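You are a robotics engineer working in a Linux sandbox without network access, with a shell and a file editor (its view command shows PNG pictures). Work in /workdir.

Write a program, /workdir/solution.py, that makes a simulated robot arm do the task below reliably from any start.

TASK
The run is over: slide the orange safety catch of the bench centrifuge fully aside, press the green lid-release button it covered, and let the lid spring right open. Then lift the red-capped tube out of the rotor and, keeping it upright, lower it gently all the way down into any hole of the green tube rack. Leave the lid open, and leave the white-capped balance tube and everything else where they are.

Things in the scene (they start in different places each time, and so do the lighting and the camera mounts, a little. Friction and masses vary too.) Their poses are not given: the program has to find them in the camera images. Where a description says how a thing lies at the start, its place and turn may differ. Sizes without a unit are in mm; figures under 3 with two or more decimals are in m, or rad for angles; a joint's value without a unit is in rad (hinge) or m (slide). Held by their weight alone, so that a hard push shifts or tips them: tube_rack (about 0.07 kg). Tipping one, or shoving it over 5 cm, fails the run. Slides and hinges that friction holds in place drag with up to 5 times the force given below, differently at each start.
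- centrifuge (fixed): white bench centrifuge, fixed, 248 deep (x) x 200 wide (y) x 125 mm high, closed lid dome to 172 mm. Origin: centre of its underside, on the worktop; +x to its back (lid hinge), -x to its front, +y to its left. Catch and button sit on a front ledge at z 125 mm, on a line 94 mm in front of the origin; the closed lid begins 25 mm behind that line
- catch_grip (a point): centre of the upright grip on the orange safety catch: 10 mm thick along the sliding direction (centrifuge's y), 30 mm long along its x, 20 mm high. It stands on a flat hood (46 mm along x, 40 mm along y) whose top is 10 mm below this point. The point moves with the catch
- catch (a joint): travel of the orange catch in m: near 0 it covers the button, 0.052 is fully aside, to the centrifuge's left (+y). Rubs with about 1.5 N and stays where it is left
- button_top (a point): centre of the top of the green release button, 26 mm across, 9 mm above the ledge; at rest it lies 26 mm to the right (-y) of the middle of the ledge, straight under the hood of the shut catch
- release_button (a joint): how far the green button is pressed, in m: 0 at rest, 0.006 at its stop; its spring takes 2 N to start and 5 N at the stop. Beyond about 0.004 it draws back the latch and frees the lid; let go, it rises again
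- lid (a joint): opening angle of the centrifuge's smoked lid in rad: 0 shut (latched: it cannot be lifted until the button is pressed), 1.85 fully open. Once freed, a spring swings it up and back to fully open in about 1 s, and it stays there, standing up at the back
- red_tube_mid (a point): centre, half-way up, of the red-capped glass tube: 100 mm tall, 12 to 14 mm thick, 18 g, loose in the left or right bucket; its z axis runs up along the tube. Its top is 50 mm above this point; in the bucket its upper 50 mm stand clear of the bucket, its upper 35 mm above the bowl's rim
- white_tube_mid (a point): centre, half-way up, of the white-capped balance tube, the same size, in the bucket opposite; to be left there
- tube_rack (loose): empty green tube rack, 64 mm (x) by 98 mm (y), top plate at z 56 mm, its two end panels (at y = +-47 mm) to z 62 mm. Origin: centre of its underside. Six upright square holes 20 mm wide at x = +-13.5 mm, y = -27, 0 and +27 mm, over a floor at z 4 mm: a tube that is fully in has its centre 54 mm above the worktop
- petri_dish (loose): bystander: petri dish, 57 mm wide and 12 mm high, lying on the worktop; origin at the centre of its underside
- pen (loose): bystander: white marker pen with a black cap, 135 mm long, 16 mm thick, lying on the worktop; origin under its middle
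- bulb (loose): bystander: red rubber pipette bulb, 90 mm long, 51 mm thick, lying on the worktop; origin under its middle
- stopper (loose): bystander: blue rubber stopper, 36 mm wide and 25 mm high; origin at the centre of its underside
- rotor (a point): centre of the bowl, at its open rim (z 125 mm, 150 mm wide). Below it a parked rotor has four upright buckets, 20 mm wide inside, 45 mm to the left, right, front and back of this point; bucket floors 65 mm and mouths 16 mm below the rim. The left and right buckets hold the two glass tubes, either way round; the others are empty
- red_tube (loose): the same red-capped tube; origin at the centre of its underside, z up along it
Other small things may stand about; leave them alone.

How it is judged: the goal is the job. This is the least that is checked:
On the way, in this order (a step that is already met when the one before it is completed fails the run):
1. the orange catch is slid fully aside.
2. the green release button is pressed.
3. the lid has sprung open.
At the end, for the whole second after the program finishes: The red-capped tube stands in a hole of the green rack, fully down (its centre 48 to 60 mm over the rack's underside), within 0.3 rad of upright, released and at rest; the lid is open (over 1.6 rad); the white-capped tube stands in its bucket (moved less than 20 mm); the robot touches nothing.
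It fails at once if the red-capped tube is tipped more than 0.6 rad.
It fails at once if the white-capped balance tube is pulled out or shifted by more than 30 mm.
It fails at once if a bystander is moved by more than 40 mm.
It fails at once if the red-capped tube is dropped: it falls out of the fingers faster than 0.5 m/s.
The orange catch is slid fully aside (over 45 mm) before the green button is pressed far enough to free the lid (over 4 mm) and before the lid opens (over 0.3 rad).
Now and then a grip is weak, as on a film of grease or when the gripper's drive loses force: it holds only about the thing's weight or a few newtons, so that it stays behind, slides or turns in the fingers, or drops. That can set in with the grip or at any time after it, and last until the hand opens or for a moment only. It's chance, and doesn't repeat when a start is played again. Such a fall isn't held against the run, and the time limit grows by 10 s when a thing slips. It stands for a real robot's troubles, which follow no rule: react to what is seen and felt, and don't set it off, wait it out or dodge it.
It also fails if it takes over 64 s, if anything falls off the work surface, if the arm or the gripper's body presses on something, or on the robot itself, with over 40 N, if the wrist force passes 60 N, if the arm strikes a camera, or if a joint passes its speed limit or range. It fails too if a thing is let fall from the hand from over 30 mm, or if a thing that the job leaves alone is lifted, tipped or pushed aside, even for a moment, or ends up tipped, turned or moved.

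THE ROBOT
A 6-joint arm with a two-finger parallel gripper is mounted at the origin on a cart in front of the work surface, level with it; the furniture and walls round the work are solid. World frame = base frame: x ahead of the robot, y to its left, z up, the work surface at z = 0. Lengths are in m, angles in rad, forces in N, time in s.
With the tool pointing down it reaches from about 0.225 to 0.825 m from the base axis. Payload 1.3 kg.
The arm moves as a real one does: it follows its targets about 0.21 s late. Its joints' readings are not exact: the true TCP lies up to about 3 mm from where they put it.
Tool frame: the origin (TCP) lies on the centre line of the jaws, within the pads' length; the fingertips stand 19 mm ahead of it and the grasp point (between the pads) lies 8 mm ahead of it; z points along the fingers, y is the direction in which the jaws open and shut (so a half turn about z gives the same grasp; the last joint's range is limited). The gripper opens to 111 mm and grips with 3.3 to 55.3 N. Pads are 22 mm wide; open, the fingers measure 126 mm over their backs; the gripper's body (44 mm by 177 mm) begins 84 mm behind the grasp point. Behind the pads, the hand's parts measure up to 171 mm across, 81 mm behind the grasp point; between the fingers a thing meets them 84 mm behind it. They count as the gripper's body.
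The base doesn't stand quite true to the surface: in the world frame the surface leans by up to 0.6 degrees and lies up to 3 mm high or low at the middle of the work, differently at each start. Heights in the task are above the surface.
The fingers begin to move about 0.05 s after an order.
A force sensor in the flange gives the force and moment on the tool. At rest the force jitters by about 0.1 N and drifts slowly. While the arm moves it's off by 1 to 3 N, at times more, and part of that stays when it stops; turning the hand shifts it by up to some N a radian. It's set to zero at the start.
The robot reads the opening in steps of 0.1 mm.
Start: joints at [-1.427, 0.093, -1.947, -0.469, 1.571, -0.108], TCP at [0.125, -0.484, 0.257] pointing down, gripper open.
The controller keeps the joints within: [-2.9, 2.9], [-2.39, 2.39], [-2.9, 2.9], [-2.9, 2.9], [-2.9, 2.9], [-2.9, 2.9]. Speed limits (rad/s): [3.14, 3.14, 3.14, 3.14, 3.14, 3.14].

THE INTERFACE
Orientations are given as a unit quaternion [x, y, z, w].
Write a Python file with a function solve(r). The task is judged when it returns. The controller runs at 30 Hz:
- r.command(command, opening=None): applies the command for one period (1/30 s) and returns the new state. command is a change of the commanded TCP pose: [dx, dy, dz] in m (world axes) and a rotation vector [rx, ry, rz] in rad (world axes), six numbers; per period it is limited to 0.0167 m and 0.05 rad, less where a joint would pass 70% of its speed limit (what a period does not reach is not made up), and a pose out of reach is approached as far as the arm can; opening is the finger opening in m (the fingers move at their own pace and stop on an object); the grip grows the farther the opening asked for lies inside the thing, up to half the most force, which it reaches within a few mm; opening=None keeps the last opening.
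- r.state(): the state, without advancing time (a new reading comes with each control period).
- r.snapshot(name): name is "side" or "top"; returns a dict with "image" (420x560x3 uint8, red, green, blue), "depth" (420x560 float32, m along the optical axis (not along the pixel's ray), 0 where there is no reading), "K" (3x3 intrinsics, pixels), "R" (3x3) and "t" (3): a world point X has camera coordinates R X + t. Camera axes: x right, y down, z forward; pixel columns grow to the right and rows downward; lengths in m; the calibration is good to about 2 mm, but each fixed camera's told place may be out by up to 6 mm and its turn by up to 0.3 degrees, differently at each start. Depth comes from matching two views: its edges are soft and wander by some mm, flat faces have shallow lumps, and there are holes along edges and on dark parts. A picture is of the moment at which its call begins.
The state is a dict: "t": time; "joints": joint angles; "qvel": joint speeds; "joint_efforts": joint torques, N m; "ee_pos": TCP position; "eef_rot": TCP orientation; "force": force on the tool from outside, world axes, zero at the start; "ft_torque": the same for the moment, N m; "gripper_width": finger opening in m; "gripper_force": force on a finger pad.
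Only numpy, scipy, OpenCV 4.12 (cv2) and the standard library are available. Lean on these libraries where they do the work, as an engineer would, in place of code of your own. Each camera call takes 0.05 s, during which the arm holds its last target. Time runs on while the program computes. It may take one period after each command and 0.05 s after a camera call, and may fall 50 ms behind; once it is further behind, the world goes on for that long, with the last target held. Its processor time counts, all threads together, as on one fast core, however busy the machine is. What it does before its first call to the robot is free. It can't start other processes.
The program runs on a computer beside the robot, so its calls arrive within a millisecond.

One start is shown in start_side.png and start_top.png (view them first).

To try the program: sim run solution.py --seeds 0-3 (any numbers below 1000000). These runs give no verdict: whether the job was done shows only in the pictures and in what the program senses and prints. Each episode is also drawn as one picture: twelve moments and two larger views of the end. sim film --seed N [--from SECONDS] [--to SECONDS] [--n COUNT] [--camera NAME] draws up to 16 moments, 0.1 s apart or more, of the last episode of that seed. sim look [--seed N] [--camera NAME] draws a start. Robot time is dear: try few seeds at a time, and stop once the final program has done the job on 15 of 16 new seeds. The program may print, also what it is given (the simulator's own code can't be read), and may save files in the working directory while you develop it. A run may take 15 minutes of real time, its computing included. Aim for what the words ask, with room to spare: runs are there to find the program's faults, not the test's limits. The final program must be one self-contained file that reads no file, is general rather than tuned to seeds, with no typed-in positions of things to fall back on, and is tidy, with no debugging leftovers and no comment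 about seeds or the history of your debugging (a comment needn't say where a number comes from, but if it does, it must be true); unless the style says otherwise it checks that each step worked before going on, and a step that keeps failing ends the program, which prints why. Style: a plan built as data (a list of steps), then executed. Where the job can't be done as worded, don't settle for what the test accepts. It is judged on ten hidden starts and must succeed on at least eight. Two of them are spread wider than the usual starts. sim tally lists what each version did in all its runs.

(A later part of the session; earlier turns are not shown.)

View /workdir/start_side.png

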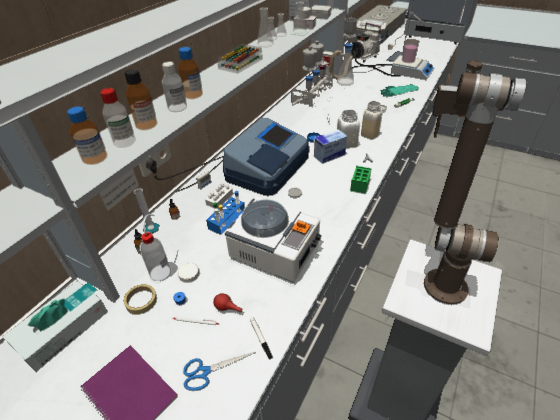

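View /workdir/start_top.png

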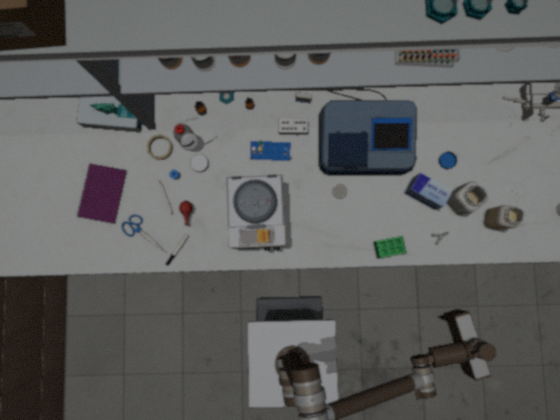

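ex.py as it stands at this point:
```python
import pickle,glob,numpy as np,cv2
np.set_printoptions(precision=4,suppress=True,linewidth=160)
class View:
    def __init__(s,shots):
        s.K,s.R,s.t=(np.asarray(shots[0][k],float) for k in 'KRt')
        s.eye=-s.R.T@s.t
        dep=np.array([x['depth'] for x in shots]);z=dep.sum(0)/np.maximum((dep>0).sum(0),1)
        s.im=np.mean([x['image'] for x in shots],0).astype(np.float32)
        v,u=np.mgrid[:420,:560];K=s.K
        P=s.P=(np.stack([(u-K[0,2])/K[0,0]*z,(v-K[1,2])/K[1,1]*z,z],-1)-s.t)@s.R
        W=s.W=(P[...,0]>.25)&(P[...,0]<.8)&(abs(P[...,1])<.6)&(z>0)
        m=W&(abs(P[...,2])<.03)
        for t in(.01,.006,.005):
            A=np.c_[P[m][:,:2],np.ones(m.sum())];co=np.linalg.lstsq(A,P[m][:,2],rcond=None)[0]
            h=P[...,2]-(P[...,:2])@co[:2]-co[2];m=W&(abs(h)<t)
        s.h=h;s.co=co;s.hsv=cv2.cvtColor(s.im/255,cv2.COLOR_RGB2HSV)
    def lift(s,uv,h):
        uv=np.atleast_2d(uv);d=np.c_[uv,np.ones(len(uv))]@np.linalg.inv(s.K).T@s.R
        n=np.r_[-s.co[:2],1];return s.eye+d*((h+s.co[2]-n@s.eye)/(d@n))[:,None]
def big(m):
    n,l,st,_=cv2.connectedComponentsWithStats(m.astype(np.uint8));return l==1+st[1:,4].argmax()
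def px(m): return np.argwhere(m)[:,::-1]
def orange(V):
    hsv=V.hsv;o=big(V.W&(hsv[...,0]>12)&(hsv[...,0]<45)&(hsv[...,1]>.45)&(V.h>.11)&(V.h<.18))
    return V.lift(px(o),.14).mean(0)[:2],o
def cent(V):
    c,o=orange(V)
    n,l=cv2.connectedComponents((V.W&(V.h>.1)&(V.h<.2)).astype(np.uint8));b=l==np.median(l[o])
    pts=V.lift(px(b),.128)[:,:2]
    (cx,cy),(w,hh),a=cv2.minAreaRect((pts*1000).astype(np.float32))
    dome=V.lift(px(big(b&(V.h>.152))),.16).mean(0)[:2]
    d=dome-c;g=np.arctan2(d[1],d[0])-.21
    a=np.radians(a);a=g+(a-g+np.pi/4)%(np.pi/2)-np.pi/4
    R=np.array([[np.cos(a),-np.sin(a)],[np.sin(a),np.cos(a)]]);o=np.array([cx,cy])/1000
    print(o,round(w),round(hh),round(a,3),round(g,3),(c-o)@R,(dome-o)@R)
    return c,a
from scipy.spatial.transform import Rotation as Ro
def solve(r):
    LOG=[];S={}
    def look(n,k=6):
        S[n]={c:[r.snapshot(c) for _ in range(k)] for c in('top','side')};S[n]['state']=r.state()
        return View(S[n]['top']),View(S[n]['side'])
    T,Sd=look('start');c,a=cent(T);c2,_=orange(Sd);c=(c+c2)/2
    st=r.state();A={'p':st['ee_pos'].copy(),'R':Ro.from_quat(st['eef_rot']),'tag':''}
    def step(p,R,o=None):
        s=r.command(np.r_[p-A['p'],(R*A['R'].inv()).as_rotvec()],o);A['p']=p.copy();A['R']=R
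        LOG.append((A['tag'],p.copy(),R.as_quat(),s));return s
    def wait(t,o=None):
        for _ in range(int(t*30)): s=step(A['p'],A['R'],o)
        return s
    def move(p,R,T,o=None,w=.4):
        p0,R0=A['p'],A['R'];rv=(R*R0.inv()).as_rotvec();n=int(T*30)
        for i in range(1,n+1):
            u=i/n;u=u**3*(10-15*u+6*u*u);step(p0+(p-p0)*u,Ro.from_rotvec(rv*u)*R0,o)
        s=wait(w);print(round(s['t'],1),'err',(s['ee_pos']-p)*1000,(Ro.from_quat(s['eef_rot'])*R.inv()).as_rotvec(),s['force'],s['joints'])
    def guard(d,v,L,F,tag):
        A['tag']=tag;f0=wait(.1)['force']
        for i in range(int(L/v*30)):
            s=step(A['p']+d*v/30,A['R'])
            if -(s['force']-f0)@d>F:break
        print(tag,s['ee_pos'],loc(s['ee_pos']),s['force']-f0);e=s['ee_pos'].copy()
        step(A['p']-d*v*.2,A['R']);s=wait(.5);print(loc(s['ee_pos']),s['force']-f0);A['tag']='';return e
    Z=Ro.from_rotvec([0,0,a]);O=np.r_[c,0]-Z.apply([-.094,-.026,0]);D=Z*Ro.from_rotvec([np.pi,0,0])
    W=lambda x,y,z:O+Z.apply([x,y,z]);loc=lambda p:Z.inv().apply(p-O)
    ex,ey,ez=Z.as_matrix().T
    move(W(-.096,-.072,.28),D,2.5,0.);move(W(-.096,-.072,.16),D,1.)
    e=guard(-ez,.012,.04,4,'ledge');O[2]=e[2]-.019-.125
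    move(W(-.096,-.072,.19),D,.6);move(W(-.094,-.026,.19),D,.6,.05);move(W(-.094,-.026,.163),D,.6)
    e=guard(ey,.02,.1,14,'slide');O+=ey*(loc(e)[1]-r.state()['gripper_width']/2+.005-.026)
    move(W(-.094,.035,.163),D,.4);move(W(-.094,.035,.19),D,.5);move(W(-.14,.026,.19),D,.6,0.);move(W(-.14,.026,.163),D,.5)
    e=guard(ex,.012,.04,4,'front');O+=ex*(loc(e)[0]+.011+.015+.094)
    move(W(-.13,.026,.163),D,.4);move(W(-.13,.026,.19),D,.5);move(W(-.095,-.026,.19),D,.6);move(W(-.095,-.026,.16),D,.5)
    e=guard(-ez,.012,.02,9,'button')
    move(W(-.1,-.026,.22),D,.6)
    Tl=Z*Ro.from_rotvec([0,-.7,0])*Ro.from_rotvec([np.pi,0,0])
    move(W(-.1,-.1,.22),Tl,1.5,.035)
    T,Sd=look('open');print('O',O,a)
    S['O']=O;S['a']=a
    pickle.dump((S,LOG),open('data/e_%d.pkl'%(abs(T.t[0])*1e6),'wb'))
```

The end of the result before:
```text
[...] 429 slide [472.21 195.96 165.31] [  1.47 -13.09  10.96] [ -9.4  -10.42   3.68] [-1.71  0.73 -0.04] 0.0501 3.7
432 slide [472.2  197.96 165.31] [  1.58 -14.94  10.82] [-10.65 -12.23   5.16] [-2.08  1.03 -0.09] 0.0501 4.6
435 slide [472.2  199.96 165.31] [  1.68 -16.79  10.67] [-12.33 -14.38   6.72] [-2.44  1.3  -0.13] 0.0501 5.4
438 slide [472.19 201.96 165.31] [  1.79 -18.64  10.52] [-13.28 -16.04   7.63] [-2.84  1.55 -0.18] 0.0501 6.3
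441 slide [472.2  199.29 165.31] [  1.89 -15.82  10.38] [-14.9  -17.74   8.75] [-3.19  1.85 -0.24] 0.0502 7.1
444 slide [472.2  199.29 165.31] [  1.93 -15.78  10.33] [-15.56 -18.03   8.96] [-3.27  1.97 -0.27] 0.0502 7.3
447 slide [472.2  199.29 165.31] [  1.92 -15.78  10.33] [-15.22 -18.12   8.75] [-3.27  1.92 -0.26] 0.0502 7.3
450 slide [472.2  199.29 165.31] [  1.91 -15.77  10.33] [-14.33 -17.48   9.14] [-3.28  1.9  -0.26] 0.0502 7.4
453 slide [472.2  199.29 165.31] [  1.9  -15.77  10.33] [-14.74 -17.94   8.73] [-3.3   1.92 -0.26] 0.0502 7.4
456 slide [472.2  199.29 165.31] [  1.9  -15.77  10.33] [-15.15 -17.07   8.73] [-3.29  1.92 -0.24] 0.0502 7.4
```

```bash
cd /workdir; python3 - <<'E'
s=open('ex.py').read()
s=s.replace("move(W(-.096,-.072,.28),D,2.5,0.);","move(W(-.096,-.072,.22),D,2.5,0.,.8);st=r.state();A['p']=st['ee_pos'].copy();A['R']=Ro.from_quat(st['eef_rot']);")
s=s.replace("guard(ey,.02","guard(ey,.035")
s=s.replace("    S['O']=O;","""    hsv=T.hsv;dx=np.linalg.norm(T.P[...,:2]-O[:2],axis=-1)<.14
    g=big(dx&(hsv[...,0]>100)&(hsv[...,0]<160)&(hsv[...,1]>.4)&(T.h>.1))
    rd=big(dx&((hsv[...,0]<10)|(hsv[...,0]>340))&(hsv[...,1]>.45))
    off=W(-.094,-.026,.134)-T.lift(px(g),.134).mean(0);off2=W(-.094,.026,0)[:2]-orange(T)[0]
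    cap=T.lift(px(rd),.158).mean(0)+off;print(off,off2,loc(cap))
    x,y,_=loc(cap);tz=Tl.apply([0,0,.008])
    move(W(x,y,.2)-tz,Tl,1.2);move(W(x,y,.145)-tz,Tl,1.,w=.6);look('pre',4)
    s=wait(.7,0.);print(s['gripper_width'],s['gripper_force'],s['force']);look('grip',4)
    move(W(x,y,.25)-tz,Tl,1.5);look('up',4)
    g=big(T.W&(hsv[...,0]>100)&(hsv[...,0]<160)&(hsv[...,1]>.4)&(T.h<.08)&(T.P[...,1]<0));k=T.lift(px(g),.03).mean(0)+off
    move(np.r_[k[:2],.25]-tz,Tl,2.);move(np.r_[k[:2],.17]-tz,Tl,1.);look('rack',4)
    T2=Ro.from_rotvec([0,0,.9-a])*Tl
    move(np.r_[k[:2],.17]-T2.apply([0,0,.008]),T2,2.5);look('rack2',4)
    S['O']=O;""")
open('ex.py','w').write(s)
E
sim run ex.py --seeds 0-1 --film | grep -v "^ *[0-9]\.\|^ *1[0-9]\."
cat > v4.py <<'E'
import pickle,numpy as np,cv2,sys
rows=[]
for f in sys.argv[1:]:
  S,L=pickle.load(open(f'data/e_{f}.pkl','rb'))
  for c in('top','side'):
    row=[]
    for n in('open','pre','grip','up','rack','rack2'):
        s=S[n][c][0];im=np.mean([x['image'] for x in S[n][c]],0)
        p=S['pre' if n=='open' else n]['state']['ee_pos']-[0,0,.03];q=s['K']@(s['R']@p+s['t']);cx,cy=(q[:2]/q[2]).astype(int)
        row.append(cv2.resize(im[cy-26:cy+26,cx-20:cx+20]*(1.5 if c=='top' else 1),None,fx=8,fy=8,interpolation=cv2.INTER_NEAREST))
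    rows.append(np.hstack(row))
cv2.imwrite('a.png',np.vstack(rows)[...,::-1].clip(0,255).astype(np.uint8))
E
python3 v4.py 39940 35399
```

View /workdir/a.png

```text
seed 0: stopped at 43.37 s: the program stopped with an error, or used up its computing time (43.37 s, 0.13 s of it while the program computed)
  peaks (forces smoothed over 0.04 s; joint_speed as a share of its limit): {'wrist_N': 21.0, 'joint_speed': 0.53}
  printed:
    Traceback (most recent call last):
      File "/workdir/ex.py", line 92, in solve
        pickle.dump((S,LOG),open('data/e_%d.pkl'%(abs(T.t[0])*1e6),'wb'))
        ~~~~~~~~~~~^^^^^^^^^^^^^^^^^^^^^^^^^^^^^^^^^^^^^^^^^^^^^^^^^^^^^^
    OSError: [Errno 27] File too large
    [0.5631 0.1377] 252 196 0.003 -0.008 [-0.0866 -0.025 ] [ 0.0324 -0.0009]
    ledge [0.4707 0.0709 0.149 ] [-0.0958 -0.0717  0.149 ] [-3.8151  0.6053  5.5151]
    [-0.0958 -0.0717  0.1489] [-6.5483  1.0834  8.5736]
    slide [0.4735 0.1832 0.1674] [-0.0928  0.0406  0.1624] [ -6.62   -14.6703   6.6102]
    [-0.0927  0.0407  0.1622] [ -8.3592 -16.9763   8.7893]
    front [0.4473 0.1633 0.1679] [-0.119   0.0263  0.1629] [-4.7458 -1.6093  3.9526]
    [-0.1189  0.0264  0.1629] [-7.6902 -2.8163  5.9074]
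    20.3 err [ 0.5471  0.2697 -0.1417] [0.0012 0.0008 0.0001] [-5.896  -2.4909 -1.3933] [ 0.2412  0.1649 -2.1904 -0.784   1.5721  0.2386]
    21.2 err [-0.2991  0.2396 -0.504 ] [-0.0002  0.0006  0.0007] [-6.679  -2.9935 -1.5401] [ 0.2422  0.1103 -2.1505 -0.6894  1.5707  0.2389]
    22.2 err [-0.3228  0.9174  0.148 ] [ 0.0003 -0.0003  0.0012] [-6.834  -2.6952 -0.9981] [ 0.122   0.1508 -2.0998 -0.6801  1.5711  0.1182]
    23.1 err [0.2573 0.254  0.5287] [-0.0001 -0.0007  0.0006] [-6.7778 -3.6221 -0.0373] [ 0.1207  0.2082 -2.1439 -0.7819  1.5706  0.1175]
    button [0.4727 0.1115 0.1492] [-0.0948 -0.0256  0.1442] [-8.6539 -0.356  10.4627]
    [-0.0948 -0.0256  0.1442] [-10.0463  -1.6235  13.5378]
    26.3 err [-0.6703 -0.4026 -3.1941] [ 0.0023  0.0055 -0.0005] [-6.8182 -2.741  -2.5883] [ 0.1194  0.0952 -2.0644 -0.5836  1.5737  0.1174]
    28.2 err [0.6046 0.5016 1.8542] [-0.0028 -0.0036  0.0001] [-5.0443 -2.9232 -4.1791] [-0.0478  0.2696 -2.5601 -1.962   1.6013 -0.0403]
    O [0.5674 0.1374 0.005 ] 0.002569768920047455
    [-0.0026 -0.0004 -0.0054] [-0.003  -0.0002] [0.0259 0.0444 0.1585]
    30.5 err [-0.5032  0.5261 -0.219 ] [0.0009 0.0007 0.0019] [-4.2554 -2.9946 -4.5278] [ 0.2696  0.5147 -2.1237 -1.7496  1.402   0.2054]
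    32.1 err [0.03   0.2386 0.1503] [-0.0004 -0.0003  0.0004] [-4.4967 -2.8391 -3.4636] [ 0.2696  0.6591 -2.1384 -1.9092  1.3998  0.2057]
    35.5 err [-0.1152  0.1465 -0.4019] [-0.0007  0.0006  0.0001] [-5.5172 -3.7018 -4.9475] [ 0.2696  0.3972 -2.0863 -1.5943  1.3996  0.2058]
    38.3 err [-0.1906  0.5727  1.0438] [-0.0021 -0.0015  0.0003] [-3.7584 -3.4635 -4.6638] [-0.4638  0.3064 -2.2394 -1.622   1.8639 -0.3686]
    39.7 err [0.2453 0.0575 0.5443] [-0.0009 -0.0009  0.0003] [-5.0359 -2.6406 -3.3748] [-0.4647  0.5365 -2.292  -1.9035  1.865  -0.3687]
    43.0 err [-0.1952  0.3126 -0.2841] [-0.0001  0.0002  0.0003] [-5.2642 -5.9267 -4.6003] [-0.6004  0.4005 -2.0546 -0.9432  2.2685 -1.4792]
seed 1: stopped at 43.68 s: the program stopped with an error, or used up its computing time (43.68 s, 0.17 s of it while the program computed)
  peaks (forces smoothed over 0.04 s; joint_speed as a share of its limit): {'wrist_N': 22.51, 'joint_speed': 0.53}
  printed:
    Traceback (most recent call last):
      File "/workdir/ex.py", line 92, in solve
        pickle.dump((S,LOG),open('data/e_%d.pkl'%(abs(T.t[0])*1e6),'wb'))
        ~~~~~~~~~~~^^^^^^^^^^^^^^^^^^^^^^^^^^^^^^^^^^^^^^^^^^^^^^^^^^^^^^
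    OSError: [Errno 27] File too large
    [0.5529 0.1179] 201 250 -0.272 -0.275 [-0.0876 -0.0254] [ 0.0318 -0.0003]
    ledge [0.4488 0.0684 0.1469] [-0.0959 -0.0717  0.1469] [-3.3471 -0.2259  4.7271]
    [-0.0959 -0.0717  0.1468] [-6.8285 -0.558   9.5447]
    slide [0.4811 0.175  0.1652] [-0.0934  0.0396  0.1623] [-11.0093 -12.1314   7.241 ]
    [-0.0934  0.0398  0.1622] [-14.42   -14.9464   9.3015]
    front [0.4539 0.1622 0.1657] [-0.1163  0.0265  0.1628] [-4.8413 -1.2608  3.0131]
    [-0.1162  0.0269  0.1624] [-4.9711 -1.4993  2.3571]
    20.5 err [ 0.5937  0.0264 -0.1289] [ 0.0001  0.0005 -0.0014] [ 2.5272  3.6944 -0.7004] [ 0.2407  0.1837 -2.1748 -0.7873  1.571   0.5143]
    21.4 err [-0.2792  0.1051 -0.5079] [-0.0005  0.0005  0.0004] [ 1.9521  3.9199 -0.3655] [ 0.2415  0.1295 -2.1357 -0.6938  1.5705  0.5133]
    22.4 err [-0.2006  0.8763  1.9244] [ 0.0007 -0.0041  0.0011] [1.893  3.8    0.7487] [ 0.1112  0.1292 -2.1297 -0.6922  1.5711  0.3822]
    23.3 err [0.2793 0.1842 0.5321] [-0.0001 -0.0007  0.0004] [1.8887 4.638  1.0063] [ 0.1098  0.1922 -2.1742 -0.7963  1.5706  0.3815]
    button [0.4639 0.1052 0.1467] [-0.095  -0.0258  0.1438] [-8.1779 -1.8741 10.6407]
    [-0.095  -0.0257  0.1438] [-11.2204  -2.3829  14.5172]
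    26.6 err [-0.523  -1.2987 -3.1604] [-0.0004  0.005  -0.0003] [ 1.7774  3.1244 -0.5265] [ 0.1107  0.0767 -2.0927 -0.5935  1.571   0.3831]
    28.4 err [0.6612 2.3978 1.7252] [ 0.0028 -0.0037  0.0054] [-0.8821  4.4816  2.012 ] [ 0.0576  0.2369 -2.6165 -1.9599  1.3661  0.2533]
    O [0.5623 0.1045 0.0029] -0.2721319201964387
    [ 0.0042 -0.0084  0.0045] [ 0.005  -0.0089] [ 0.0263 -0.0429  0.1569]
    30.7 err [-0.3421 -0.0034 -0.067 ] [-0.0005  0.0002  0.0001] [-0.9437  5.0464  1.382 ] [ 0.0879  0.463  -2.2422 -1.8018  1.3415  0.28  ]
    32.3 err [0.0256 0.257  0.1477] [-0.0004 -0.0003  0.0004] [-1.4364  4.7654  2.3218] [ 0.0883  0.6252 -2.2585 -1.9807  1.3415  0.2801]
    35.7 err [-0.1682  0.1713 -0.4297] [-0.0004  0.0008  0.0002] [-1.3803  4.8015  1.0793] [ 0.0882  0.3311 -2.2024 -1.6294  1.3415  0.2802]
    38.5 err [0.0054 0.495  0.0332] [-0.001   0.0003  0.0004] [-0.4136  4.3284  1.7036] [-0.6133  0.3309 -2.2187 -1.6498  1.7875 -0.2661]
    39.9 err [0.2586 0.0511 0.5512] [-0.0009 -0.0007  0.0003] [-1.2272  4.6397  1.7549] [-0.614   0.5547 -2.268  -1.9237  1.7885 -0.2662]
    43.3 err [-0.5358 -0.2056 -0.5406] [-0.0003  0.0002 -0.0001] [-3.4046  5.4322  1.1333] [-0.7753  0.4171 -1.9257 -0.6844  2.2658 -1.707 ]
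seed 0 drawn, picture: /workdir/pics/film_10_0.png
seed 1 drawn, picture: /workdir/pics/film_10_1.png
2 run
Traceback (most recent call last):
  File "/workdir/v4.py", line 4, in <module>
    S,L=pickle.load(open(f'data/e_{f}.pkl','rb'))
        ~~~~~~~~~~~^^^^^^^^^^^^^^^^^^^^^^^^^^^^^^
_pickle.UnpicklingError: pickle data was truncated
```

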